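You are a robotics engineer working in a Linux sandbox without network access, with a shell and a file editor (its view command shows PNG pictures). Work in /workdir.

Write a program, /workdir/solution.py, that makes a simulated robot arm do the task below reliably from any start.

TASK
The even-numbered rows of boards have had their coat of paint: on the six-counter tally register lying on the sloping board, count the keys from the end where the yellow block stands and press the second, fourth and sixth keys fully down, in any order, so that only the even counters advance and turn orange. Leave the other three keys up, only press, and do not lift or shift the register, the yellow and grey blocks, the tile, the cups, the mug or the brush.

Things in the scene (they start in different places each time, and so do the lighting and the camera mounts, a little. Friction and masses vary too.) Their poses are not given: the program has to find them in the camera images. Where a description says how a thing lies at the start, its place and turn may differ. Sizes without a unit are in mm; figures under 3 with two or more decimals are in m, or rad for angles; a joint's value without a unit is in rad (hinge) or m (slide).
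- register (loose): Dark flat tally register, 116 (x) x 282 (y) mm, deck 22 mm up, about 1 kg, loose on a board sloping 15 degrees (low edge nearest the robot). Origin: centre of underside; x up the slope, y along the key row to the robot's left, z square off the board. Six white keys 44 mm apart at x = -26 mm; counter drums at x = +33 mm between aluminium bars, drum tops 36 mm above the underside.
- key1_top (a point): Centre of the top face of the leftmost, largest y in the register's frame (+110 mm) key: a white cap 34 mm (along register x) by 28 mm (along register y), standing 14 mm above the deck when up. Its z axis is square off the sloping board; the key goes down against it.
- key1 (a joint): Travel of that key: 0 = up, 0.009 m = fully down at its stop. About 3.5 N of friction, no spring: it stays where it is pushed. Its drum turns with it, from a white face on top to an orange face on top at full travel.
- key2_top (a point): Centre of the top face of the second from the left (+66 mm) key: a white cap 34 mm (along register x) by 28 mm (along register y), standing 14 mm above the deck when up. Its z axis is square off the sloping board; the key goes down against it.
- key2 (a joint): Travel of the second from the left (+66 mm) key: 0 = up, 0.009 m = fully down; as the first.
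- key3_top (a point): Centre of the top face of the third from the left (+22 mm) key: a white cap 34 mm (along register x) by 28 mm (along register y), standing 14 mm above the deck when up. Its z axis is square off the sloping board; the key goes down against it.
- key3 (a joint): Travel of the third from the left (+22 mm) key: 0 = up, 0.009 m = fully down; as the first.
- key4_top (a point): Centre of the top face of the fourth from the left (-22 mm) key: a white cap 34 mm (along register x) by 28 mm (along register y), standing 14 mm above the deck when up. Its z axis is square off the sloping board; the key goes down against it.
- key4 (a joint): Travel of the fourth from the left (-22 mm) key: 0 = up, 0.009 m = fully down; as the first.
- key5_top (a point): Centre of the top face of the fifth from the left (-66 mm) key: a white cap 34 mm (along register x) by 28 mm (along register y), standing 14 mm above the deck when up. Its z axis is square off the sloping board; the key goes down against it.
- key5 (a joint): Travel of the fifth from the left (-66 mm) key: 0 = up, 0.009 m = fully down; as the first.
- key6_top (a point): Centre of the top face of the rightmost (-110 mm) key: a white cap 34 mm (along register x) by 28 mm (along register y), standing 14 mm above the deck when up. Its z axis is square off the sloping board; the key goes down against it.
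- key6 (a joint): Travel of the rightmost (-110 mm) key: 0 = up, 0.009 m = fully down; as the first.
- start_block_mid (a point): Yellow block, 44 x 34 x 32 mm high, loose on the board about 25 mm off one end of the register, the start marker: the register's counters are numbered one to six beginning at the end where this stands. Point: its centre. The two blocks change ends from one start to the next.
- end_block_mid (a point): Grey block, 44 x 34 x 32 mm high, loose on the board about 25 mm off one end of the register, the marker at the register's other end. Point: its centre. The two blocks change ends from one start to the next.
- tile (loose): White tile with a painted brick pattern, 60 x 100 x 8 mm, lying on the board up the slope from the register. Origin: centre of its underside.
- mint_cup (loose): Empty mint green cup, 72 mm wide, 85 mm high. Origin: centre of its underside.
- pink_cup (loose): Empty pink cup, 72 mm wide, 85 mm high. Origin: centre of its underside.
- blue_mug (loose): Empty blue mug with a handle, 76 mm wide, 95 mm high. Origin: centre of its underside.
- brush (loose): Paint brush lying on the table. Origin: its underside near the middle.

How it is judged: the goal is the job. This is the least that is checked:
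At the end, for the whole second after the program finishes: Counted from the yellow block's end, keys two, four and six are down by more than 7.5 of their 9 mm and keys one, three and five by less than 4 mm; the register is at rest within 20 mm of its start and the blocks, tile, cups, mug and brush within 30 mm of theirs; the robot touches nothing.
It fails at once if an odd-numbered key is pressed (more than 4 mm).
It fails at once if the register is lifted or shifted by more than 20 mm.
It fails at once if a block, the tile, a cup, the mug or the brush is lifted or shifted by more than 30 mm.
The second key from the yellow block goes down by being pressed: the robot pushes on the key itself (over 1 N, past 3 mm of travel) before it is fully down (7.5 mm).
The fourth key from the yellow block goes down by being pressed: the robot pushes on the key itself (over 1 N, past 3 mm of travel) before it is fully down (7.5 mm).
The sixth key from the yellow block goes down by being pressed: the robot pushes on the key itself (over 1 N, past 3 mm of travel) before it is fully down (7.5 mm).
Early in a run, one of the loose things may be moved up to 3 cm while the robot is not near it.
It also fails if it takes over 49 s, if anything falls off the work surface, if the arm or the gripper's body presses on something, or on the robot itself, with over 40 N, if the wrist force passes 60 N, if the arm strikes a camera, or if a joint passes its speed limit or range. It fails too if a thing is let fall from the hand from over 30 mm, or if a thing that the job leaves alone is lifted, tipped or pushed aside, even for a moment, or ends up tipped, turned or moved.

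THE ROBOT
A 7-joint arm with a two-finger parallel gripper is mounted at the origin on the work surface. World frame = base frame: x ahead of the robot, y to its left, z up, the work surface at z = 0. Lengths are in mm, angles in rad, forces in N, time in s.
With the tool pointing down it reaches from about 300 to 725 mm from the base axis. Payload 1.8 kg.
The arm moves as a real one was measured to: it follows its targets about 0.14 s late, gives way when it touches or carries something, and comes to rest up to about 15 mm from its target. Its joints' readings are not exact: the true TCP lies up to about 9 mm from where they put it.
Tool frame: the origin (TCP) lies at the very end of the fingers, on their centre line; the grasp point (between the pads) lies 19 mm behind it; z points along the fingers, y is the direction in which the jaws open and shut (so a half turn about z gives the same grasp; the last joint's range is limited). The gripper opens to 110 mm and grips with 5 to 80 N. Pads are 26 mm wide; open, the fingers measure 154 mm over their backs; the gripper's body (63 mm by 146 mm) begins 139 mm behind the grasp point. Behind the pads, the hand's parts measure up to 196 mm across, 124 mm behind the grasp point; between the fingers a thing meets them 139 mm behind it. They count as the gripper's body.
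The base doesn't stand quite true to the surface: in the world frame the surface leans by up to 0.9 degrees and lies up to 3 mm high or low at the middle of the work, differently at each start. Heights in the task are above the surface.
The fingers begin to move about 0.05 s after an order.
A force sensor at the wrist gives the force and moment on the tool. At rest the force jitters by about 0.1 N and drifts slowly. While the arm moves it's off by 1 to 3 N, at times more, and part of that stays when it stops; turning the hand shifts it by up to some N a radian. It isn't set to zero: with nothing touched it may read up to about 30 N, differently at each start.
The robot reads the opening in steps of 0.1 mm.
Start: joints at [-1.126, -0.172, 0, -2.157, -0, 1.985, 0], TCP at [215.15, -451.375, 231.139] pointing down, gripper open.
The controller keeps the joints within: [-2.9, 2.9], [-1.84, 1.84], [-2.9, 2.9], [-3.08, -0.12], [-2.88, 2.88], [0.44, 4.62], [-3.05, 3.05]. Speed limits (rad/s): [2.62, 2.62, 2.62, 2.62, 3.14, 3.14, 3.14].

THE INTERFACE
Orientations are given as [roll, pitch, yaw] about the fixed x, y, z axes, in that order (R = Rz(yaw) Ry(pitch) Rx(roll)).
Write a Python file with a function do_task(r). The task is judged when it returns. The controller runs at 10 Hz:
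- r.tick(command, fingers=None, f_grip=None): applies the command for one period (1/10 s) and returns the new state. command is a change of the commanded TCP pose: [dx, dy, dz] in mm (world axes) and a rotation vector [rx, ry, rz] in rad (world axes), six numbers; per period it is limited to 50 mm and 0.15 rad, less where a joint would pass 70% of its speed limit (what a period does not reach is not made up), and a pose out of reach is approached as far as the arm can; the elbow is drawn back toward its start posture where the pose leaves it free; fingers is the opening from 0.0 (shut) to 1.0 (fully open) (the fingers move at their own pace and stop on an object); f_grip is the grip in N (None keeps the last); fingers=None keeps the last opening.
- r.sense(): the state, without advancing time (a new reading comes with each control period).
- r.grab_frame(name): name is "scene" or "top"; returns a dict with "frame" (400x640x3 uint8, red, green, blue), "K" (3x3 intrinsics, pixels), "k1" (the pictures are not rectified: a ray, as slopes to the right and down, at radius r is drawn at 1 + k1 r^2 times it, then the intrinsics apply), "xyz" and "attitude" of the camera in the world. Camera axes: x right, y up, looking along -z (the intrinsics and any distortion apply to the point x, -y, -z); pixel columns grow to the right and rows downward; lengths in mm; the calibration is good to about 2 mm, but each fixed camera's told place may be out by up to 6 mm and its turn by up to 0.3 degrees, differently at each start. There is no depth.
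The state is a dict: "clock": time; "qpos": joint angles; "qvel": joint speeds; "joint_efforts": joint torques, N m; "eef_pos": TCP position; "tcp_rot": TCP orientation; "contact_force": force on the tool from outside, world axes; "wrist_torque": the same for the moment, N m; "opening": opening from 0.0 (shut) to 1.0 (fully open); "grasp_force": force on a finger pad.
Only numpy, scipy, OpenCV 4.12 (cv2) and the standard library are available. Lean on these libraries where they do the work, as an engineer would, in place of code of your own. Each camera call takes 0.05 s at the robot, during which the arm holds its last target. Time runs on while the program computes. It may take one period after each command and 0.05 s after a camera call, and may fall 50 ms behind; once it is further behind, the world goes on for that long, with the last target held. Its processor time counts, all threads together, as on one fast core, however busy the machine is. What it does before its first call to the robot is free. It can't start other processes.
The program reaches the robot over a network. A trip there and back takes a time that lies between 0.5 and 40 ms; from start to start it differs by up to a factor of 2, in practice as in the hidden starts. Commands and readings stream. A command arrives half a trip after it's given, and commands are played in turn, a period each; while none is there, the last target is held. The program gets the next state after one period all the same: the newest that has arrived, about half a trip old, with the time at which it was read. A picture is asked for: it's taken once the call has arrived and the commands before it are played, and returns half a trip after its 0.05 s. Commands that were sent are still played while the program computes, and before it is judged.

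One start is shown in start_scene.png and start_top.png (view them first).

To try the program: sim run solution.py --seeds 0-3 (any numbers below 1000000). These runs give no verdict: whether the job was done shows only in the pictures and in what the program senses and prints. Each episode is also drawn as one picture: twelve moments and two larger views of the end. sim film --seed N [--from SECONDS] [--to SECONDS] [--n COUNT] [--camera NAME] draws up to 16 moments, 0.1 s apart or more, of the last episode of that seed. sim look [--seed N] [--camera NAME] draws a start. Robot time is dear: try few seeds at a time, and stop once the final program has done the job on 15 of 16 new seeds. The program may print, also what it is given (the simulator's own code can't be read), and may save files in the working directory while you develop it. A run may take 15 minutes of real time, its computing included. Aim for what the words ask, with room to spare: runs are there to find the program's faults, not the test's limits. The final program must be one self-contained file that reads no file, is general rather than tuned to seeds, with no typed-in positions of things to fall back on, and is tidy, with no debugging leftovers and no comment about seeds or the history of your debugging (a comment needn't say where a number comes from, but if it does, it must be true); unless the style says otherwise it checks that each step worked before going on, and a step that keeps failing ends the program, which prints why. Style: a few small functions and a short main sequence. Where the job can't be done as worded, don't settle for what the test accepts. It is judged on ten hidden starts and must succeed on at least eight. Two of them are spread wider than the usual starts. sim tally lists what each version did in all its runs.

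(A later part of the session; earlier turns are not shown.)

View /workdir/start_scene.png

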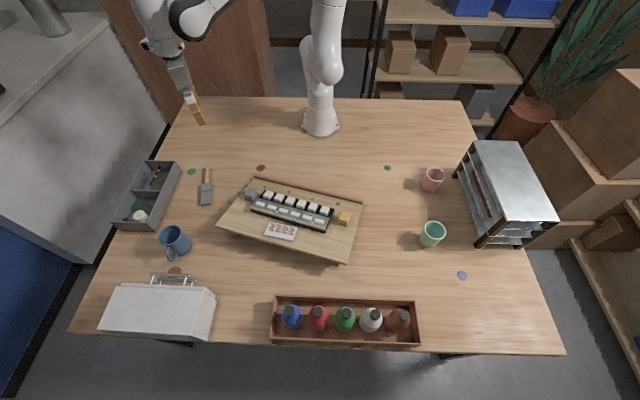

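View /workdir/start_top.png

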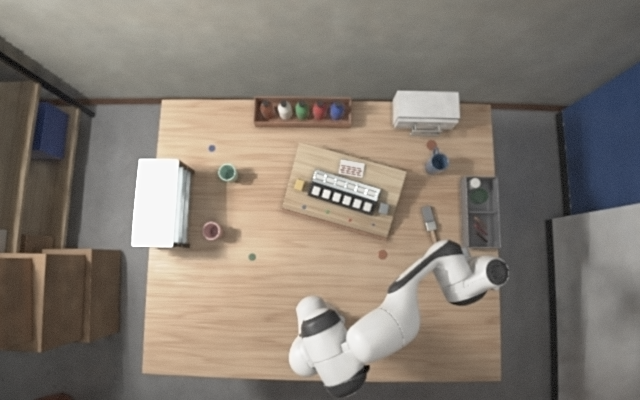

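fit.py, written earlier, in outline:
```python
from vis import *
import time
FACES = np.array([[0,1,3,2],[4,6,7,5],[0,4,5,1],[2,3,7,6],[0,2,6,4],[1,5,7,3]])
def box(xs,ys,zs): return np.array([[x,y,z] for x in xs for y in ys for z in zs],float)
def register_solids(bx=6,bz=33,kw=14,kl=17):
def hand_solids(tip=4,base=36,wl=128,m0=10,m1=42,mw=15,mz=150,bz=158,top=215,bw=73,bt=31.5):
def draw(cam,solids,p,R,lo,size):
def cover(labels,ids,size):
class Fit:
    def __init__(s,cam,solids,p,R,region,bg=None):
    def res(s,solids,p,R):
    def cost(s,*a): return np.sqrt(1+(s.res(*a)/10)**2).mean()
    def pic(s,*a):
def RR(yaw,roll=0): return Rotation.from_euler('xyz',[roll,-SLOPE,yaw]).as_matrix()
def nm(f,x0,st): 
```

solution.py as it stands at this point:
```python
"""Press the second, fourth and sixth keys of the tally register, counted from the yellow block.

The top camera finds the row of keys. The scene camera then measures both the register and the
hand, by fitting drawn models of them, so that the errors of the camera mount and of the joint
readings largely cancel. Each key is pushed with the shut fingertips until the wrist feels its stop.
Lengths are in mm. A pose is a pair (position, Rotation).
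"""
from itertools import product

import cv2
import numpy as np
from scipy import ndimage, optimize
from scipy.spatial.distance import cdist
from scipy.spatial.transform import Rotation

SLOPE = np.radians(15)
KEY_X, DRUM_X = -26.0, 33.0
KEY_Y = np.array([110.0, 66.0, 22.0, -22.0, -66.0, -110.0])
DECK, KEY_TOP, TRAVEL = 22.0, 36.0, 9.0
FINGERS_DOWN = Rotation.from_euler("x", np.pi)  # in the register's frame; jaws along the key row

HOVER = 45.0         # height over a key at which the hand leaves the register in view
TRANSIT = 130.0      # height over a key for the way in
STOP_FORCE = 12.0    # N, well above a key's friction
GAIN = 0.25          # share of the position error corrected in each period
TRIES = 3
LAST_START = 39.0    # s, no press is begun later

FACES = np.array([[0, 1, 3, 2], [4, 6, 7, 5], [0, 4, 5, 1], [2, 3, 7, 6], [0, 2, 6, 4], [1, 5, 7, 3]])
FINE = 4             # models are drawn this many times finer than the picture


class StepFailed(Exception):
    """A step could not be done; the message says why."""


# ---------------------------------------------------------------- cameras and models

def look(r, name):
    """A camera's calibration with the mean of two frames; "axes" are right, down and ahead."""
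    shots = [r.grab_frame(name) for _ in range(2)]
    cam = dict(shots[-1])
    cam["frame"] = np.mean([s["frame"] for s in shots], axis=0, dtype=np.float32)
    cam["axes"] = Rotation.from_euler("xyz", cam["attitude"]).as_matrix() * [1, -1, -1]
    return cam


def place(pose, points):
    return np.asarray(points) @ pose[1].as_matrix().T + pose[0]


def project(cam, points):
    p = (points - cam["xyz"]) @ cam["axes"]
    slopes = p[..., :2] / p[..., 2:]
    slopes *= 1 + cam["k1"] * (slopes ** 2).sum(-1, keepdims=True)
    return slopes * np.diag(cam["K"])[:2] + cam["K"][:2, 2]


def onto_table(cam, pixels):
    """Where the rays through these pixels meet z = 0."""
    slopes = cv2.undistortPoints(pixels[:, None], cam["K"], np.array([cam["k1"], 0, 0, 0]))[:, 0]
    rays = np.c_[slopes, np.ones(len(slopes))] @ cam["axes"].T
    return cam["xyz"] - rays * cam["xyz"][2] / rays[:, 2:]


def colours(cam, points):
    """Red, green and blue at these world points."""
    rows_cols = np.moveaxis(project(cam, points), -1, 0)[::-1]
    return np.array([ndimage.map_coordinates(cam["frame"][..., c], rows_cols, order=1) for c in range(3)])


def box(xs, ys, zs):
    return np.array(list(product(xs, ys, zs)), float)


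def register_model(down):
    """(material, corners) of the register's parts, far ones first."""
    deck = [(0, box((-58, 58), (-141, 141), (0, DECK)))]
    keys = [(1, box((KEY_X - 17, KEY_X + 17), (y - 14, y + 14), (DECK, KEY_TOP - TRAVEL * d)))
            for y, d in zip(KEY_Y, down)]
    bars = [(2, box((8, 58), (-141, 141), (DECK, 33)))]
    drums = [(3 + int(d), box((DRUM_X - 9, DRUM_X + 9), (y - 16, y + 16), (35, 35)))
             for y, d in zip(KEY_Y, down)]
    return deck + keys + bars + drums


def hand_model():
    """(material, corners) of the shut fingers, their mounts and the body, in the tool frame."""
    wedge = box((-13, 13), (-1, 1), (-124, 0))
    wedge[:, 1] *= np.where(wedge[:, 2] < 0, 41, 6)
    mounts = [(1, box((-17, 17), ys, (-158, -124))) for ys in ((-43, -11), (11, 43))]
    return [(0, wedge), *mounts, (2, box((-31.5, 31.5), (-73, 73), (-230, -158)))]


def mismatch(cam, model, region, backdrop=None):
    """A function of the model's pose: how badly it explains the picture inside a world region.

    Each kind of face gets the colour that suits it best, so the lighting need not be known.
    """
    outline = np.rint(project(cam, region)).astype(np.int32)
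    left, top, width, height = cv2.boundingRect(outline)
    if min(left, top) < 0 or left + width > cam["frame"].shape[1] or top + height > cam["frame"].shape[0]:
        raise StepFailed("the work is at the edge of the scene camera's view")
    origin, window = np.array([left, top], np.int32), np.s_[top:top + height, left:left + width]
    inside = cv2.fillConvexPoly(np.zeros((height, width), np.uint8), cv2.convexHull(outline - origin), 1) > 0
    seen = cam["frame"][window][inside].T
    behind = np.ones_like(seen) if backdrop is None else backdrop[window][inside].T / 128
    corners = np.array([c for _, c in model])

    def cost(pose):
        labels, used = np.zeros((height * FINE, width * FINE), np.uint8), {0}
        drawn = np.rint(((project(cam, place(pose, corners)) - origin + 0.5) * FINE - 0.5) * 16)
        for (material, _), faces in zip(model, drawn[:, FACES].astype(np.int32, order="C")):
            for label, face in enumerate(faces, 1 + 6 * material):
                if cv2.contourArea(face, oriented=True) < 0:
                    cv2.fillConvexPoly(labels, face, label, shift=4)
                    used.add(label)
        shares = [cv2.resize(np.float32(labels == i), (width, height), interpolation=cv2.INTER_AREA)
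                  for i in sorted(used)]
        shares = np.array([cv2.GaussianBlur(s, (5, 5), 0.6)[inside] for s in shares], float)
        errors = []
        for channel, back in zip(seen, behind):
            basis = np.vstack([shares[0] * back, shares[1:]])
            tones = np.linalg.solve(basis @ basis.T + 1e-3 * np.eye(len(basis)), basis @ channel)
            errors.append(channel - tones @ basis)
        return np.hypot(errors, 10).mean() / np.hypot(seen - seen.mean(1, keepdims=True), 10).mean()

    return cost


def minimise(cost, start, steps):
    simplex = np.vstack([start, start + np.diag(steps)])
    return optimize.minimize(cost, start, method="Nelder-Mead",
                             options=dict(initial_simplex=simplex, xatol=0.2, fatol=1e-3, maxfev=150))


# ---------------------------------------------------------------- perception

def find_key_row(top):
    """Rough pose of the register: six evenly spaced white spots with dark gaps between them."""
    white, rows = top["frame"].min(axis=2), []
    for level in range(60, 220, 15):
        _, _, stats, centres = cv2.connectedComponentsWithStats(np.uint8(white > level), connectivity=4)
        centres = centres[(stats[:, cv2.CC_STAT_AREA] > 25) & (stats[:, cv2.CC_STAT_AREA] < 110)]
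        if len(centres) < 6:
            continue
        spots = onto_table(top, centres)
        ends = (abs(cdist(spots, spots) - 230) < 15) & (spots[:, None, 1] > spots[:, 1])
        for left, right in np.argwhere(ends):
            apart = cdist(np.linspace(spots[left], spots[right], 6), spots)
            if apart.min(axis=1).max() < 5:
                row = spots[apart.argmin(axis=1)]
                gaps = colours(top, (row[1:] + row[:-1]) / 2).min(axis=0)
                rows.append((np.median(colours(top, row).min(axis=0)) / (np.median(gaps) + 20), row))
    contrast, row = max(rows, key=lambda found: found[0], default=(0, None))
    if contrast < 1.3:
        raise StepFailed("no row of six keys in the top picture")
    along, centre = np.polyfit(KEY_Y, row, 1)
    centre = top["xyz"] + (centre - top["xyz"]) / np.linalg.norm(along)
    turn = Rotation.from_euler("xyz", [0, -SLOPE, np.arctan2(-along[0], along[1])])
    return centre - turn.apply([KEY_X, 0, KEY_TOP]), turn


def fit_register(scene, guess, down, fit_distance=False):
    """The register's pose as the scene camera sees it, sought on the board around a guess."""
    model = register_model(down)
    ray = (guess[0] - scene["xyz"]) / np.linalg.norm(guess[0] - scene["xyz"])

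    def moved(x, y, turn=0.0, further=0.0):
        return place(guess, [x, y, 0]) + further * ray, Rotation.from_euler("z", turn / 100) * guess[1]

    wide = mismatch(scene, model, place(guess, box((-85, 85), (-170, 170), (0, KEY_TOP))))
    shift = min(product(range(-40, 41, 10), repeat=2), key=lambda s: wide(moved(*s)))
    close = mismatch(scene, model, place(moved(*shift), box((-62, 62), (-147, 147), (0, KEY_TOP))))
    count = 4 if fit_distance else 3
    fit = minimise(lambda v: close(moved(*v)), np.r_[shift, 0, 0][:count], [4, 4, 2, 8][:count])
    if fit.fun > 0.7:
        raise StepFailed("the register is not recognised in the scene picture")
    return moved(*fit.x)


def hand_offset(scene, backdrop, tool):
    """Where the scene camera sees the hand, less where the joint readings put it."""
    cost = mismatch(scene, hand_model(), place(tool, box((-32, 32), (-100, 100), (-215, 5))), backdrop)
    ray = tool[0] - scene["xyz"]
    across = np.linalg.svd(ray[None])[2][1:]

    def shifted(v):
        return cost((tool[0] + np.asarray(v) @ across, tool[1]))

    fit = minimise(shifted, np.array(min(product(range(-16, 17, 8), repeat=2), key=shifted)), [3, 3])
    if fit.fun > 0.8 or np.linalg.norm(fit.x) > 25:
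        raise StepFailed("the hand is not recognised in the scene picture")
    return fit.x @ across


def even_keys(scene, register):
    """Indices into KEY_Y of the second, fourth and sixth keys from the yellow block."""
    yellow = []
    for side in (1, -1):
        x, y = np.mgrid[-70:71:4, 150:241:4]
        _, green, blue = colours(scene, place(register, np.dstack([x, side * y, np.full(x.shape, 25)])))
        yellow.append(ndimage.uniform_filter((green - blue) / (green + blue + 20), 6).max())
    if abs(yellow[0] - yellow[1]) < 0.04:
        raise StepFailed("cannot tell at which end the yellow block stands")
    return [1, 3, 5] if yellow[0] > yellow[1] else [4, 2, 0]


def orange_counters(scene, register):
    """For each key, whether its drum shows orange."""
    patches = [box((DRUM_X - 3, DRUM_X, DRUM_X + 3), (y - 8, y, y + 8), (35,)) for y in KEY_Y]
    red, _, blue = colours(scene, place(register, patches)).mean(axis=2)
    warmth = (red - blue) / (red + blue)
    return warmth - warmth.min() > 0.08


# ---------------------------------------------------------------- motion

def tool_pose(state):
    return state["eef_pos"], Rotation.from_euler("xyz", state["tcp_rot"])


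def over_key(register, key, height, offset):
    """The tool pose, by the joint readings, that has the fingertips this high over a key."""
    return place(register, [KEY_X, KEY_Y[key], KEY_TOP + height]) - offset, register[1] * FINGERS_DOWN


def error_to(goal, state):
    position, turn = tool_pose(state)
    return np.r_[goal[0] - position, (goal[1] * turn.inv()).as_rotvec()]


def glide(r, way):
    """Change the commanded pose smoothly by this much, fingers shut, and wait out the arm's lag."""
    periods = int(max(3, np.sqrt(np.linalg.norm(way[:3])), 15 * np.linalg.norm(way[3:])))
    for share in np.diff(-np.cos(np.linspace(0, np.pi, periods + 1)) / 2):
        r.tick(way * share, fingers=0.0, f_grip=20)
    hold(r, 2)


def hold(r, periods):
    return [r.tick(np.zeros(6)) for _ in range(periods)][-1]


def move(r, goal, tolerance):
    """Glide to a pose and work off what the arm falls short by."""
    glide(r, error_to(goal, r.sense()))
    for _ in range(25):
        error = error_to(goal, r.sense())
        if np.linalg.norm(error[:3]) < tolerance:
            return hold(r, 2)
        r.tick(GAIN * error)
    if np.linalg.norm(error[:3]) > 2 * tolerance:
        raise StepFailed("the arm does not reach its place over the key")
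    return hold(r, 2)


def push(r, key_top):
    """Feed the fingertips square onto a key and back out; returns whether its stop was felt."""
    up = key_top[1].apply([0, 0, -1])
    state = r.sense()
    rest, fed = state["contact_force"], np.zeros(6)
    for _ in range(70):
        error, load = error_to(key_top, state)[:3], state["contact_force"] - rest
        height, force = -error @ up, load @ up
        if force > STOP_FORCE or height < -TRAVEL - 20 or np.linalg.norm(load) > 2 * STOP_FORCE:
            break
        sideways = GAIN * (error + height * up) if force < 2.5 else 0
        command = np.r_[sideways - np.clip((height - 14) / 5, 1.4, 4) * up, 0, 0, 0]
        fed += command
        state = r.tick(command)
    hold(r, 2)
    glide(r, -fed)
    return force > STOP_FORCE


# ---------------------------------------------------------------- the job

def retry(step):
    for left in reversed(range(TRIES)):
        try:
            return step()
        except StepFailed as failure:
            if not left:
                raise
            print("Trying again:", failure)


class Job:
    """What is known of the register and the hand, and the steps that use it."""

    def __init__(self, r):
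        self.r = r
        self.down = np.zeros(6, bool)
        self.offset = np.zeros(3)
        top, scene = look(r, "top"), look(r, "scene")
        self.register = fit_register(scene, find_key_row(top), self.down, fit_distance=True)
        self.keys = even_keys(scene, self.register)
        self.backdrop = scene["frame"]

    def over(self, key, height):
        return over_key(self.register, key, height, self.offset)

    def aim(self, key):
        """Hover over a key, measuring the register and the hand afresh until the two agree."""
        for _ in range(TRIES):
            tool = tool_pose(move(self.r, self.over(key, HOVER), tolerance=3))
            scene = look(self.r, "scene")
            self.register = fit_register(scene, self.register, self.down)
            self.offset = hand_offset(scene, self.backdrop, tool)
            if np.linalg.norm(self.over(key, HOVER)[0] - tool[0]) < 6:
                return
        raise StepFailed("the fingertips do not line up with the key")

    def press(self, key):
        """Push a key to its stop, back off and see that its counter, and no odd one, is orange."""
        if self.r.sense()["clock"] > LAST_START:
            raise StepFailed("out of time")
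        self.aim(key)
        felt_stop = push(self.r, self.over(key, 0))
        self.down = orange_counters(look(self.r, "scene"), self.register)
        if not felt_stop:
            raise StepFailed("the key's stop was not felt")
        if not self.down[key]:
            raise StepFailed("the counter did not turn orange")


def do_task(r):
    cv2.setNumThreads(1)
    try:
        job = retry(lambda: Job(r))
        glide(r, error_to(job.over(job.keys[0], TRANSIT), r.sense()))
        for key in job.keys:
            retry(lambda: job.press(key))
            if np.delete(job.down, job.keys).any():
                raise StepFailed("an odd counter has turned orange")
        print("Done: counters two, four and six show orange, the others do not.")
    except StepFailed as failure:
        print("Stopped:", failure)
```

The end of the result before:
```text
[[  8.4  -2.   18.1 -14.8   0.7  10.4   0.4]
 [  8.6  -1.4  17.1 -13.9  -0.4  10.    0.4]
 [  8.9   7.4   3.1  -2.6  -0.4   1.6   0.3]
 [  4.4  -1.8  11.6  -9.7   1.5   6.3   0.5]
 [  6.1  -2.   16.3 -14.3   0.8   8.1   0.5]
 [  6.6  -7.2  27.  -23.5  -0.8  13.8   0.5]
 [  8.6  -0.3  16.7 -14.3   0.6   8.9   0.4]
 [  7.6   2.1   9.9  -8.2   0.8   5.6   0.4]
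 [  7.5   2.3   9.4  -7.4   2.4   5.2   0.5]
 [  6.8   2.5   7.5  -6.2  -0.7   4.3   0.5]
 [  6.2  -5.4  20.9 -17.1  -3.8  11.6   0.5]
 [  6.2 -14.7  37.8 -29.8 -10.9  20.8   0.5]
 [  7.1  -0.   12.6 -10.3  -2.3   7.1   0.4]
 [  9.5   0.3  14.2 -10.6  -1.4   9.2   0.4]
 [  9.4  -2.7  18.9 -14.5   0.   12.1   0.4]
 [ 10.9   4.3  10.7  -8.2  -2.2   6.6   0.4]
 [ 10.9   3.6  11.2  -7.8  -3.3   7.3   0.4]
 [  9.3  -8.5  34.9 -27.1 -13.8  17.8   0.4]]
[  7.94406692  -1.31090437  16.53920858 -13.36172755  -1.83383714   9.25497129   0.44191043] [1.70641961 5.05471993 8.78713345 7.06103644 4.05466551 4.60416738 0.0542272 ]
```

```bash
cd /workdir; python3 - <<'E'
s=open('solution.py').read()
s=s.replace('''FACES =''','''# The scene camera shows things slightly smaller than its intrinsics say; set from contact heights.
FOCAL_SCALE = {"scene": 0.987, "top": 1.0}
FACES =''')
s=s.replace('''    cam["axes"] =''','''    cam["K"] = cam["K"] @ np.diag([FOCAL_SCALE[name], FOCAL_SCALE[name], 1])
    cam["axes"] =''')
open('solution.py','w').write(s)
E
cat > off3.py <<'E'
import pickle,glob,sys,numpy as np,solution as S,cv2
from scipy import ndimage
from multiprocessing import Pool
from scipy.spatial.transform import Rotation as Ro
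np.set_printoptions(suppress=True,linewidth=200)
om=S.minimise; last=[0]
def m(*a):
    o=om(*a); last[0]=o.fun; return o
S.minimise=m
def one(f):
    rng=np.random.default_rng(abs(hash(f))%1000)
    L=pickle.load(open(f,'rb')); o=[]; reg=L['reg'][-1][1]; sc=L['looks'][1][1]
    Y=[]
    for side in (1,-1):
        x, y = np.mgrid[-70:71:4, 150:241:4]
        _, g, b = S.colours(sc, S.place(reg, np.dstack([x, side * y, np.full(x.shape, 25)])))
        Y.append(ndimage.uniform_filter((g-b)/(g+b+20),6).max())
    P=[S.box((30,33,36),(y-8,y,y+8),(35,)) for y in S.KEY_Y]
    r,_,b=S.colours(L['looks'][-1][1],S.place(reg,P)).mean(2); w=(r-b)/(r+b)
    o.append(f'yellow {np.round(Y,2)} warm {(w-w.min()).round(2)}')
    a,out=L['reg'][1]; E=[]
    for i in range(6):
        t=rng.uniform(0,6.28); g=(S.place(out,[30*np.cos(t),30*np.sin(t),0]),Ro.from_euler('z',rng.uniform(-.12,.12))*out[1])
        try: n=S.fit_register(a[0],g,a[2]); E.append(np.linalg.norm((S.place(n,[-26,110,36])-S.place(out,[-26,110,36]))))
        except S.StepFailed: E.append(-1)
    (c,bg,tool),off=L['hand'][0]; H=[]
    for i in range(6):
        d=rng.uniform(-8,8,3)
        try: n=S.hand_offset(c,bg,(tool[0]+off+d,tool[1])); H.append(abs(tool[1].inv().apply(n+d)[1]))
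        except S.StepFailed: H.append(-1)
    good=last[0]
    cost=S.mismatch(c,S.hand_model(),S.place(tool,S.box((-32,32),(-100,100),(-215,5))),bg)
    o.append(f'reg {np.round(E,1)} hand {np.round(H,1)} cost {good:.2f}'+' off-by-y %s'%np.round([cost((tool[0]+off+tool[1].apply([0,y,0]),tool[1])) for y in (-30,-10,10,30)],2))
    return ' '.join(o)
if __name__=='__main__':
    for l in Pool(4).map(one,sorted(glob.glob('data/r_*'))[-int(sys.argv[1]):]): print(l)
E
OMP_NUM_THREADS=1 python3 off3.py 9
```

```text
yellow [0.1 0.2] warm [0.   0.   0.   0.   0.17 0.  ] reg [0.6 0.8 0.4 0.9 0.2 0.1] hand [0.9 0.1 1.4 0.1 0.4 0.4] cost 0.46 off-by-y [0.76 0.55 0.53 0.75]
yellow [0.09 0.19] warm [0.   0.   0.   0.   0.16 0.01] reg [1.  0.2 0.4 0.2 0.5 0.6] hand [2.6 0.2 1.4 0.2 0.4 0. ] cost 0.47 off-by-y [0.68 0.47 0.47 0.62]
yellow [0.21 0.11] warm [0.01 0.19 0.01 0.01 0.   0.  ] reg [11.8  0.3  0.3  0.8  0.3 44.1] hand [0.4 1.9 1.2 0.6 0.1 0.6] cost 0.61 off-by-y [0.79 0.73 0.73 0.76]
yellow [0.08 0.2 ] warm [0.13 0.01 0.14 0.   0.15 0.  ] reg [ 1.  43.4  0.2 43.4  0.6  0.8] hand [0.5 0.1 0.6 0.1 0.3 0.1] cost 0.39 off-by-y [0.74 0.46 0.48 0.7 ]
yellow [0.09 0.21] warm [0.19 0.   0.16 0.   0.18 0.  ] reg [1.1 0.9 1.  2.3 0.4 1.6] hand [0.2 0.6 0.4 0.9 0.2 1.2] cost 0.51 off-by-y [0.76 0.6  0.59 0.74]
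yellow [0.18 0.1 ] warm [0.   0.16 0.   0.17 0.01 0.18] reg [0.4 0.6 0.3 1.1 0.4 0.4] hand [0.7 0.1 0.  0.2 0.3 0.1] cost 0.44 off-by-y [0.75 0.53 0.52 0.73]
yellow [0.1  0.19] warm [0.15 0.   0.15 0.   0.17 0.  ] reg [0.4 0.3 0.4 0.9 0.3 0.6] hand [0.  0.9 0.1 1.7 0.7 0.7] cost 0.50 off-by-y [0.77 0.57 0.58 0.77]
yellow [0.19 0.11] warm [0.   0.17 0.   0.15 0.   0.18] reg [0.5 1.2 0.6 0.4 0.9 0.3] hand [1.  0.5 1.8 2.5 1.5 3.2] cost 0.46 off-by-y [0.74 0.51 0.5  0.73]
yellow [0.09 0.19] warm [0.16 0.   0.16 0.   0.17 0.01] reg [0.6 0.8 1.  1.  0.2 0.2] hand [1.  0.2 0.4 0.9 1.2 0.1] cost 0.44 off-by-y [0.78 0.5  0.54 0.78]
```

```bash
cd /workdir; python3 - <<'E'
s=open('solution.py').read()
a=s.index("    wide = mismatch"); b=s.index("    if fit.fun > 0.7")
s=s[:a]+'''    wide = mismatch(scene, model, place(guess, box((-90, 90), (-185, 185), (0, KEY_TOP))))
    starts = product(range(-36, 37, 12), range(-33, 34, 11), (-12, 0, 12))
    rough = minimise(lambda v: wide(moved(*v)), np.array(min(starts, key=lambda v: wide(moved(*v)))), [5, 5, 4]).x
    # A fit that is out by one whole key looks nearly right, so weigh it against its neighbours.
    pitch = (KEY_Y[0] - KEY_Y[1]) * np.array([-np.sin(rough[2] / 100), np.cos(rough[2] / 100), 0])
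    rough = min((rough - pitch, rough, rough + pitch), key=lambda v: wide(moved(*v)))
    close = mismatch(scene, model, place(moved(*rough), box((-62, 62), (-147, 147), (0, KEY_TOP))))
    count = 4 if fit_distance else 3
    fit = minimise(lambda v: close(moved(*v)), np.r_[rough, 0][:count], [3, 3, 2, 8][:count])
'''+s[b:]
s=s.replace('''    def moved(x, y, turn=0.0, further=0.0):
''','''    def moved(x, y, turn, further=0.0):  # turn in hundredths of a radian
''')
s=s.replace('''        yellow.append(ndimage.uniform_filter((green - blue) / (green + blue + 20), 6).max())
''','''        tint = ndimage.uniform_filter((green - blue) / (green + blue + 20), 6)
        yellow.append(tint.max() + tint.min())  # the yellow block raises one, the grey block lowers the other
''')
s=s.replace("warmth.min() > 0.08","warmth.min() > 0.07").replace("fit.fun > 0.8 or","fit.fun > 0.85 or")
s=s.replace('''def retry(step):''','''def retry(step, remedy=lambda: None):''').replace('''            print("Trying again:", failure)
''','''            print("Trying again:", failure)
            remedy()
''')
s=s.replace("job = retry(lambda: Job(r))","job = retry(lambda: Job(r), remedy=lambda: glide(r, STEP_ASIDE))")
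s=s.replace("TRIES = 3\n","STEP_ASIDE = np.array([-120.0, -20, 0, 0, 0, 0])  # takes the arm further out of the top camera's way\nTRIES = 3\n")
open('solution.py','w').write(s)
s=open('off3.py').read()
s=s.replace("Y.append(ndimage.uniform_filter((g-b)/(g+b+20),6).max())","t=ndimage.uniform_filter((g-b)/(g+b+20),6); Y.append(t.max()+t.min())")
s=s.replace("E=[]\n    for i in range(6)","E=[]\n    for i in range(20)").replace("-.12,.12","-.2,.2").replace("reg {np.round(E,1)}","reg {min(E):.1f} {max(E):.1f}")
open('off3.py','w').write(s)
E
OMP_NUM_THREADS=1 python3 off3.py 9
```

```text
yellow [0.11 0.28] warm [0.   0.   0.   0.   0.17 0.  ] reg 0.1 12.2 hand [0.4 0.7 0.8 1.1 0.4 0.6] cost 0.45 off-by-y [0.76 0.55 0.53 0.75]
yellow [0.09 0.26] warm [0.   0.   0.   0.   0.16 0.01] reg 0.1 1.9 hand [1.3 0.5 1.6 1.7 0.5 2.7] cost 0.47 off-by-y [0.68 0.47 0.47 0.62]
yellow [0.3 0.1] warm [0.01 0.19 0.01 0.01 0.   0.  ] reg 0.3 12.4 hand [0.9 1.  1.4 0.2 0.4 0.6] cost 0.68 off-by-y [0.79 0.73 0.73 0.76]
yellow [0.09 0.27] warm [0.13 0.01 0.14 0.   0.15 0.  ] reg 0.1 1.8 hand [0.4 0.3 0.3 0.2 0.4 0.2] cost 0.37 off-by-y [0.74 0.46 0.48 0.7 ]
yellow [0.09 0.28] warm [0.19 0.   0.16 0.   0.18 0.  ] reg 0.0 13.2 hand [0.7 0.9 0.2 0.9 0.4 0.3] cost 0.50 off-by-y [0.76 0.6  0.59 0.74]
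yellow [0.27 0.1 ] warm [0.   0.16 0.   0.17 0.01 0.18] reg 0.3 1.8 hand [0.8 0.1 0.1 0.1 0.  0. ] cost 0.47 off-by-y [0.75 0.53 0.52 0.73]
yellow [0.11 0.26] warm [0.15 0.   0.15 0.   0.17 0.  ] reg 0.1 12.0 hand [0.9 0.8 0.2 0.9 0.5 0. ] cost 0.51 off-by-y [0.77 0.57 0.58 0.77]
yellow [0.26 0.12] warm [0.   0.17 0.   0.15 0.   0.18] reg 0.2 2.1 hand [0.7 0.9 1.3 0.7 1.  3.1] cost 0.46 off-by-y [0.74 0.51 0.5  0.73]
yellow [0.09 0.26] warm [0.16 0.   0.16 0.   0.17 0.01] reg 0.1 2.1 hand [0.2 0.1 0.6 0.3 0.5 0.2] cost 0.43 off-by-y [0.78 0.5  0.54 0.78]
```

```bash
cd /workdir; python3 - <<'E'
s=open('solution.py').read()
a=s.index("    wide = mismatch"); b=s.index("    # A fit that is out")
s=s[:a]+'''    wide = mismatch(scene, model, place(guess, box((-90, 90), (-185, 185), (0, KEY_TOP))))

    def misfit(v):
        return wide(moved(*v))

    starts = sorted(box(range(-36, 37, 9), range(-33, 34, 11), (-12, 0, 12)), key=misfit)
    rough = min((minimise(misfit, start, [5, 5, 4]).x for start in starts[:3]), key=misfit)
'''+s[b:]
s=s.replace("rough + pitch), key=lambda v: wide(moved(*v)))","rough + pitch), key=misfit)")
open('solution.py','w').write(s)
E
OMP_NUM_THREADS=1 python3 off3.py 9 | cut -d']' -f3; python3 mk.py;  sim run dev.py --seeds 100-103
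```

```text
 reg 0.2 1.5 hand [0.  0.9 0.5 0.2 1.2 0.5
 reg 0.2 1.9 hand [2.2 2.9 0.8 1.7 1.4 1.9
 reg 0.2 1.6 hand [0.4 0.  2.8 1.1 0.1 1.4
 reg 0.1 2.1 hand [0.5 0.5 0.  0.2 0.2 0.1
 reg 0.2 2.1 hand [2.  1.1 0.7 1.2 0.4 1.1
 reg 0.2 2.2 hand [0.7 0.  0.4 0.7 0.4 0.1
 reg 0.1 2.1 hand [0.6 0.7 0.6 0.7 0.3 0.1
 reg 0.3 2.1 hand [0.4 0.3 3.1 0.2 2.4 1.4
 reg 0.2 2.3 hand [0.  0.2 1.  0.2 0.4 1.3
seed 100: ran (30.39 s, 1.87 s of it while the program computed)
  peaks (forces smoothed over 0.04 s; joint_speed as a share of its limit): {'wrist_N': 13.68, 'joint_speed': 0.21}
  printed:
    0.7 reg [563.2  23.   68.3] 1.4 (0.38, 79) | [4, 2, 0]
    6.0 reg [562.8  22.6  68.2] 1.1 (0.43, 34) | hand [-3.6  0.6  2.6] (0.38, 26)
    11.8   push True touch [ 0.1  0.  -5.7] end [  0.3  -0.1 -15.3] F [-4.1  0.5 13.3] back [ 3.  -0.7 51.8]
    14.9 reg [562.9  22.5  68.2] 1.1 (0.45, 40) | hand [-5.1 -0.3  3.8] (0.37, 23)
    20.4   push True touch [-0.1 -0.  -4.5] end [  0.1  -0.  -14.2] F [-3.3 -0.3 12.6] back [ 8.6 -2.  41.8]
    23.3 reg [562.3  22.2  68.1] 0.5 (0.47, 47) | hand [-3.6 -1.2  2.5] (0.36, 39)
    29.0   push True touch [-0.1 -0.  -6.1] end [  0.1   0.  -15.9] F [-3.3 -1.  13.3] back [11.2 -3.1 40.5]
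    Done: counters two, four and six show orange, the others do not.
seed 101: ran (26.68 s, 2.07 s of it while the program computed)
  peaks (forces smoothed over 0.04 s; joint_speed as a share of its limit): {'wrist_N': 14.28, 'joint_speed': 0.23}
  printed:
    0.8 reg [491.6 -19.   52.5] -10.3 (0.38, 78) | [4, 2, 0]
    5.3 reg [491.7 -19.   52.6] -10.3 (0.39, 38) | hand [-0.6  0.4  0.4] (0.4, 21)
    10.2   push True touch [ 0.1  0.  -1. ] end [  0.5   0.  -10.3] F [-4.7  0.  13.2] back [ 8.  1. 42.]
    12.7 reg [491.4 -18.7  52.5] -10.3 (0.41, 54) | hand [-0.6  1.3  0.4] (0.38, 24)
    17.7   push True touch [-0.6 -0.1 -0.5] end [ -0.2  -0.1 -10.2] F [-4.4  0.  13.5] back [ 7.2 -2.  47.3]
    20.3 reg [491.4 -18.7  52.5] -10.4 (0.44, 44) | hand [-0.3  1.5  0.3] (0.38, 20)
    25.3   push True touch [ 0.2  0.1 -0.7] end [  0.5   0.1 -10.2] F [-4.3 -1.4 13.8] back [ 8.7  5.9 38.9]
    Done: counters two, four and six show orange, the others do not.
seed 102: ran (25.12 s, 1.8 s of it while the program computed)
  peaks (forces smoothed over 0.04 s; joint_speed as a share of its limit): {'wrist_N': 14.93, 'joint_speed': 0.28}
  printed:
    0.7 reg [456.9 -17.6  52.5] -7.7 (0.4, 89) | [1, 3, 5]
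    4.9 reg [456.7 -17.6  52.4] -8.0 (0.45, 33) | hand [-4.8 -3.   3.9] (0.37, 27)
    9.5   push True touch [ 0.3 -0.   4.3] end [ 0.5  0.  -4.8] F [-4.4  0.2 13.1] back [ 5.2 -2.9 44.4]
    12.0 reg [456.4 -17.6  52.3] -7.9 (0.46, 44) | hand [-4.9 -1.   4.2] (0.38, 36)
    16.5   push True touch [-1.2 -0.2  4.1] end [-0.8 -0.2 -5. ] F [-5.3 -0.  14.1] back [ 1.7 -5.7 48.8]
    19.2 reg [456.4 -17.6  52.3] -7.9 (0.44, 42) | hand [-4.  -1.9  3.8] (0.42, 31)
    23.7   push True touch [0.3 0.  3.4] end [ 0.6  0.  -6.3] F [-4.6  0.3 13.9] back [ 7.4 -8.6 38.8]
    Done: counters two, four and six show orange, the others do not.
seed 103: ran (27.93 s, 2.01 s of it while the program computed)
  peaks (forces smoothed over 0.04 s; joint_speed as a share of its limit): {'wrist_N': 13.88, 'joint_speed': 0.22}
  printed:
    0.8 reg [ 562.5 -101.    51.5] -6.0 (0.44, 102) | [1, 3, 5]
    6.3 reg [ 562.5 -101.    51.5] -6.0 (0.46, 47) | hand [-1.6 -5.8  1.7] (0.48, 21)
    11.2   push True touch [0.4 0.1 4. ] end [ 0.7  0.1 -5.4] F [-4.4  0.4 13.1] back [  6.  -10.6  48. ]
    14.1 reg [ 562.5 -101.    51.5] -6.0 (0.46, 56) | hand [-1.4 -5.   2. ] (0.51, 29)
    19.0   push True touch [ 0.2 -0.   4.3] end [ 0.4 -0.1 -5.2] F [-3.8  0.6 13. ] back [ 9.6  2.7 41.3]
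    21.6 reg [ 562.9 -100.7   51.6] -5.9 (0.48, 43) | hand [-0.1 -4.2  1.4] (0.52, 25)
    26.5   push True touch [ 0.1 -0.1  3.6] end [ 0.3 -0.1 -6. ] F [-3.7  0.5 13.5] back [11.5  2.6 39. ]
    Done: counters two, four and six show orange, the others do not.
seed 100 drawn, picture: /workdir/pics/film_21_100.png
seed 101 drawn, picture: /workdir/pics/film_21_101.png
seed 102 drawn, picture: /workdir/pics/film_21_102.png
seed 103 drawn, picture: /workdir/pics/film_21_103.png
4 run
```

```bash
cd /workdir; python3 - <<'E'
s=open('solution.py').read()
s=s.replace("[-120.0, -20, 0","[-100.0, -60, 0")
s=s.replace("back off and see that its counter, and no odd one, is orange.","back off and see that its counter is orange.")
s=s.replace("measuring the register and the hand afresh until the two agree.","measuring register and hand afresh until they line up.")
open('solution.py','w').write(s)
E
python3 mk.py; cp dev.py dev2.py; cat >> dev2.py <<'E'
_i=Job.__init__; _n=[0]
def _init(self,r):
    _n[0]+=1
    if _n[0]<3: raise StepFailed('forced')
    _i(self,r); self.register=(place(self.register,[-15,26,0]),Rotation.from_euler('z',.08)*self.register[1])
Job.__init__=_init
E
sim run dev2.py --seeds 104
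```

View /workdir/pics/film_21_100.png

```text
seed 104: ran (29.55 s, 1.62 s of it while the program computed)
  peaks (forces smoothed over 0.04 s; joint_speed as a share of its limit): {'wrist_N': 14.27, 'joint_speed': 0.28}
  printed:
    Trying again: forced
    Trying again: forced
    2.9 reg [555.1  -8.3  50.2] -0.7 (0.43, 60) | [4, 2, 0]
    7.4 reg [554.4  -8.3  49.5] -0.7 (0.43, 39) | hand [-0.1  1.4 -0.1] (0.41, 32)
    9.0 reg [554.4  -8.3  49.5] -0.7 (0.43, 33) | hand [-0.6  2.1  0.1] (0.4, 25)
    13.9   push True touch [0.1 0.  2.5] end [ 0.3  0.1 -7. ] F [-4.2  0.8 13.7] back [10.9 -0.  39.4]
    16.1 reg [554.6  -8.3  49.5] -0.6 (0.45, 51) | hand [-1.8  0.2  1.3] (0.39, 22)
    21.0   push True touch [0.3 0.  4.7] end [ 0.5  0.1 -4.8] F [-3.9 -0.1 13. ] back [ 2.1 -6.7 50.4]
    23.5 reg [554.4  -8.3  49.4] -0.6 (0.47, 33) | hand [-1.8 -0.3  1.3] (0.4, 19)
    28.1   push True touch [0.2 0.  5.5] end [ 0.3  0.2 -4. ] F [-3.9 -1.1 12.6] back [11.5 -0.3 37.6]
    Done: counters two, four and six show orange, the others do not.
seed 104 drawn, picture: /workdir/pics/film_22_104.png
1 run
```

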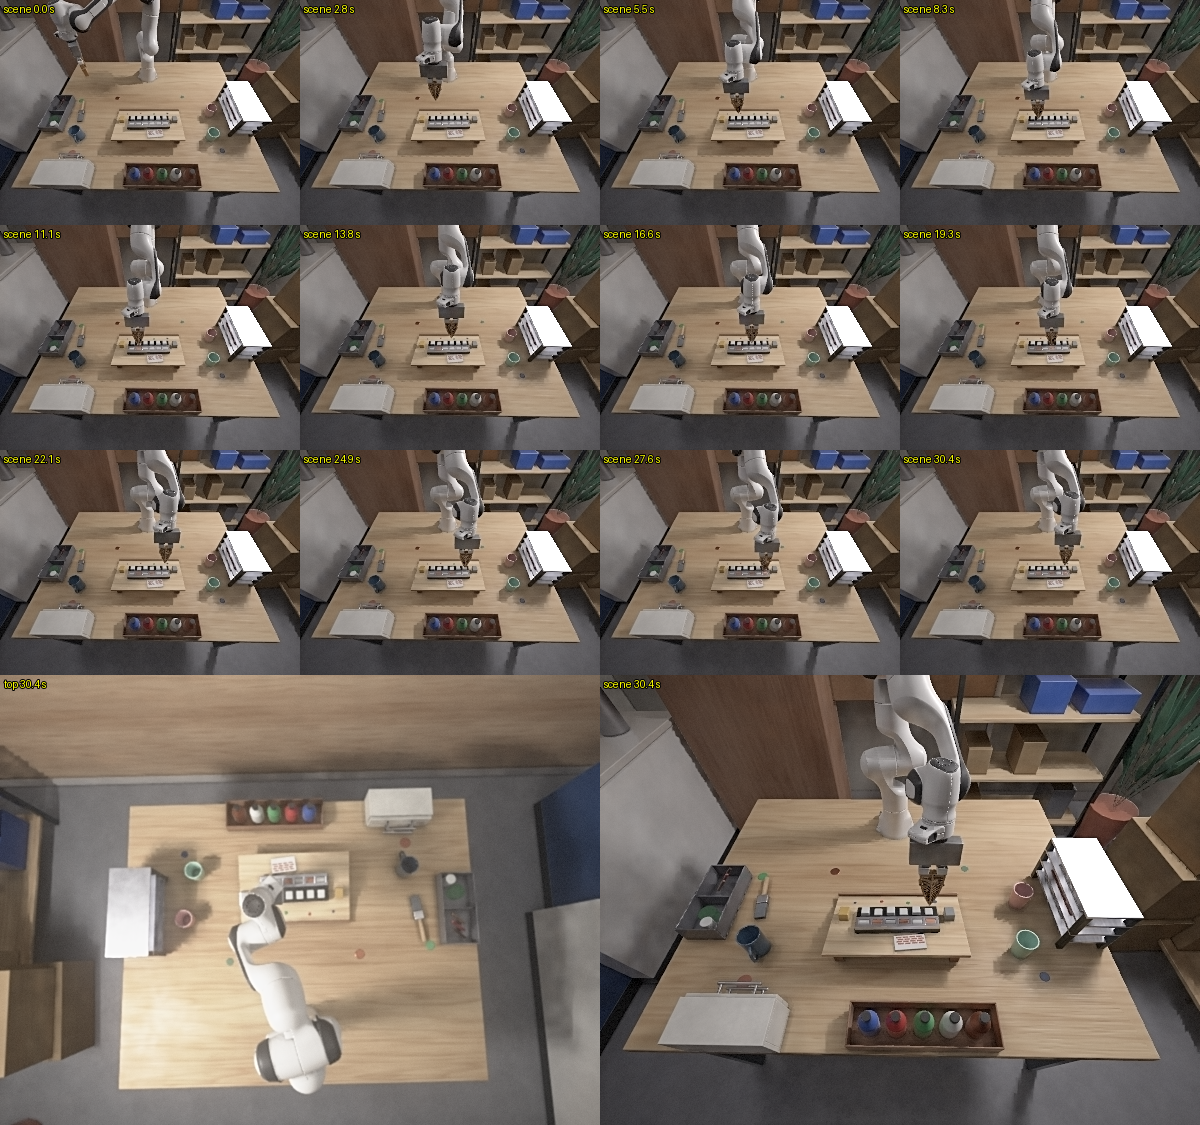

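```bash
cd /workdir; sim run solution.py --seeds 2000-2007 | grep -v drawn
```

```text
seed 2000: ran (28.66 s, 2.34 s of it while the program computed)
  peaks (forces smoothed over 0.04 s; joint_speed as a share of its limit): {'wrist_N': 14.05, 'joint_speed': 0.26}
  printed:
    Done: counters two, four and six show orange, the others do not.
seed 2001: ran (27.08 s, 2.07 s of it while the program computed)
  peaks (forces smoothed over 0.04 s; joint_speed as a share of its limit): {'wrist_N': 13.64, 'joint_speed': 0.25}
  printed:
    Done: counters two, four and six show orange, the others do not.
seed 2002: ran (28.87 s, 3.04 s of it while the program computed)
  peaks (forces smoothed over 0.04 s; joint_speed as a share of its limit): {'wrist_N': 14.08, 'joint_speed': 0.29}
  printed:
    Done: counters two, four and six show orange, the others do not.
seed 2003: ran (27.51 s, 1.98 s of it while the program computed)
  peaks (forces smoothed over 0.04 s; joint_speed as a share of its limit): {'wrist_N': 14.88, 'joint_speed': 0.3}
  printed:
    Done: counters two, four and six show orange, the others do not.
seed 2004: ran (27.62 s, 2.61 s of it while the program computed)
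  peaks (forces smoothed over 0.04 s; joint_speed as a share of its limit): {'wrist_N': 14.94, 'joint_speed': 0.2}
  printed:
    Done: counters two, four and six show orange, the others do not.
seed 2005: ran (27.77 s, 2.94 s of it while the program computed)
  peaks (forces smoothed over 0.04 s; joint_speed as a share of its limit): {'wrist_N': 13.71, 'joint_speed': 0.25}
  printed:
    Done: counters two, four and six show orange, the others do not.
seed 2006: ran (28.16 s, 3.14 s of it while the program computed)
  peaks (forces smoothed over 0.04 s; joint_speed as a share of its limit): {'wrist_N': 13.54, 'joint_speed': 0.19}
  printed:
    Done: counters two, four and six show orange, the others do not.
seed 2007: ran (29.09 s, 3.77 s of it while the program computed)
  peaks (forces smoothed over 0.04 s; joint_speed as a share of its limit): {'wrist_N': 14.36, 'joint_speed': 0.2}
  printed:
    Done: counters two, four and six show orange, the others do not.
8 run
```

```bash
cd /workdir; sim run solution.py --seeds 2008-2015 | grep -v drawn; python3 - <<'E'
import cv2,glob,numpy as np
from fit import sheet
ims=[]
for s in range(2000,2016):
    im=cv2.imread(glob.glob(f'pics/film_*_{s}.png')[0])
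    c=cv2.resize(im[850:990,770:1030],None,fx=2.4,fy=2.4,interpolation=cv2.INTER_CUBIC); cv2.putText(c,str(s),(5,20),0,.7,(0,0,255),2); ims.append(c)
sheet(ims,'a.png',3)
E
sim tally
```

View /workdir/a.png

```text
seed 2008: ran (27.77 s, 2.05 s of it while the program computed)
  peaks (forces smoothed over 0.04 s; joint_speed as a share of its limit): {'wrist_N': 14.32, 'joint_speed': 0.2}
  printed:
    Done: counters two, four and six show orange, the others do not.
seed 2009: ran (27.05 s, 1.93 s of it while the program computed)
  peaks (forces smoothed over 0.04 s; joint_speed as a share of its limit): {'wrist_N': 14.56, 'joint_speed': 0.32}
  printed:
    Done: counters two, four and six show orange, the others do not.
seed 2010: ran (28.37 s, 2.05 s of it while the program computed)
  peaks (forces smoothed over 0.04 s; joint_speed as a share of its limit): {'wrist_N': 13.79, 'joint_speed': 0.26}
  printed:
    Done: counters two, four and six show orange, the others do not.
seed 2011: ran (29.57 s, 2.66 s of it while the program computed)
  peaks (forces smoothed over 0.04 s; joint_speed as a share of its limit): {'wrist_N': 13.97, 'joint_speed': 0.26}
  printed:
    Done: counters two, four and six show orange, the others do not.
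seed 2012: ran (32.01 s, 4.18 s of it while the program computed)
  peaks (forces smoothed over 0.04 s; joint_speed as a share of its limit): {'wrist_N': 14.23, 'joint_speed': 0.18}
  printed:
    Done: counters two, four and six show orange, the others do not.
seed 2013: ran (32.64 s, 3.42 s of it while the program computed)
  peaks (forces smoothed over 0.04 s; joint_speed as a share of its limit): {'wrist_N': 13.76, 'joint_speed': 0.21}
  printed:
    Done: counters two, four and six show orange, the others do not.
seed 2014: ran (29.32 s, 2.81 s of it while the program computed)
  peaks (forces smoothed over 0.04 s; joint_speed as a share of its limit): {'wrist_N': 14.36, 'joint_speed': 0.24}
  printed:
    Done: counters two, four and six show orange, the others do not.
seed 2015: ran (28.0 s, 2.58 s of it while the program computed)
  peaks (forces smoothed over 0.04 s; joint_speed as a share of its limit): {'wrist_N': 13.7, 'joint_speed': 0.23}
  printed:
    Done: counters two, four and six show orange, the others do not.
8 run
version 1, grab.py: 6 runs, on seeds 0-5; peak wrist force 0 N, highest fall 0 mm, largest shift of a thing to be left alone 0 mm
version 2, t1.py: 2 runs, on seeds 0-1; peak wrist force 1 N, highest fall 0 mm, largest shift of a thing to be left alone 0 mm
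version 3, dev.py: 3 runs, on seeds 0-2; peak wrist force 14 N, highest fall 0 mm, largest shift of a thing to be left alone 0 mm
version 4, dev.py: 6 runs, on seeds 3-8; peak wrist force 15 N, highest fall 0 mm, largest shift of a thing to be left alone 0 mm
version 5, dev.py: 4 runs, on seeds 100-103; peak wrist force 15 N, highest fall 0 mm, largest shift of a thing to be left alone 0 mm
version 6, dev2.py: 1 runs, on seeds 104; peak wrist force 14 N, highest fall 0 mm, largest shift of a thing to be left alone 0 mm
version 7, solution.py as it stands: 16 runs, on seeds 2000-2015; peak wrist force 15 N, highest fall 0 mm, largest shift of a thing to be left alone 0 mm
```

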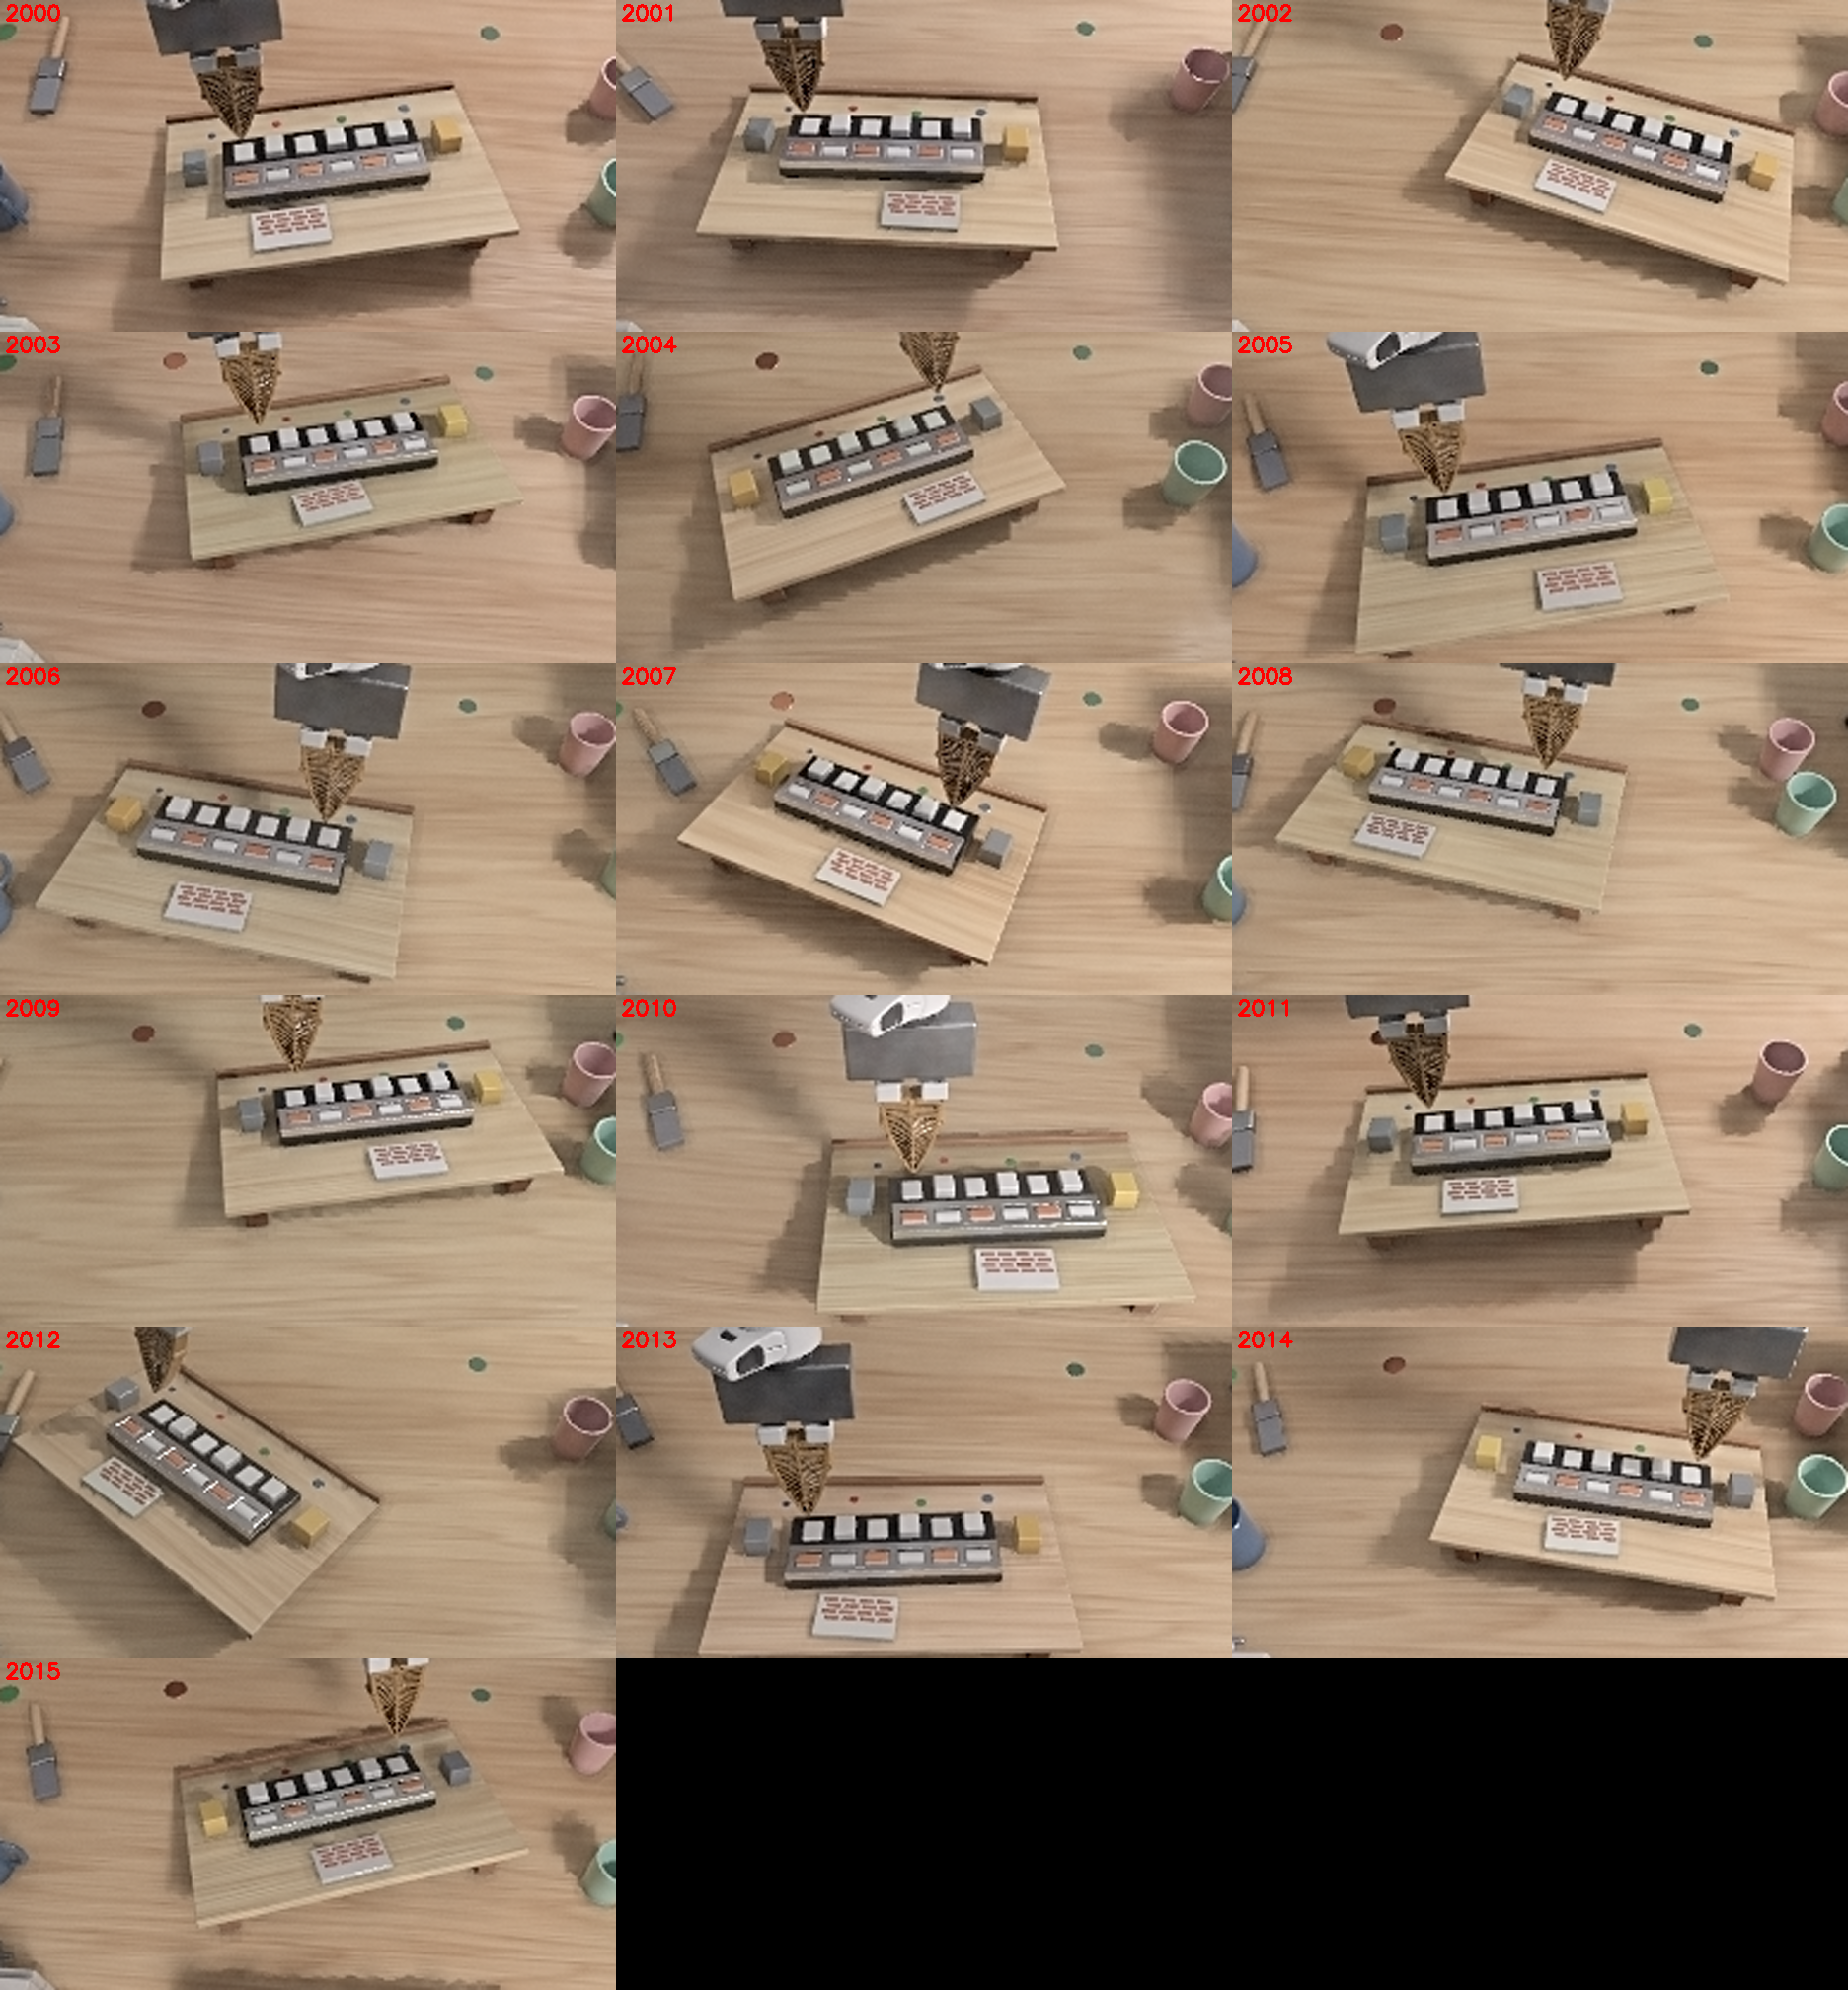

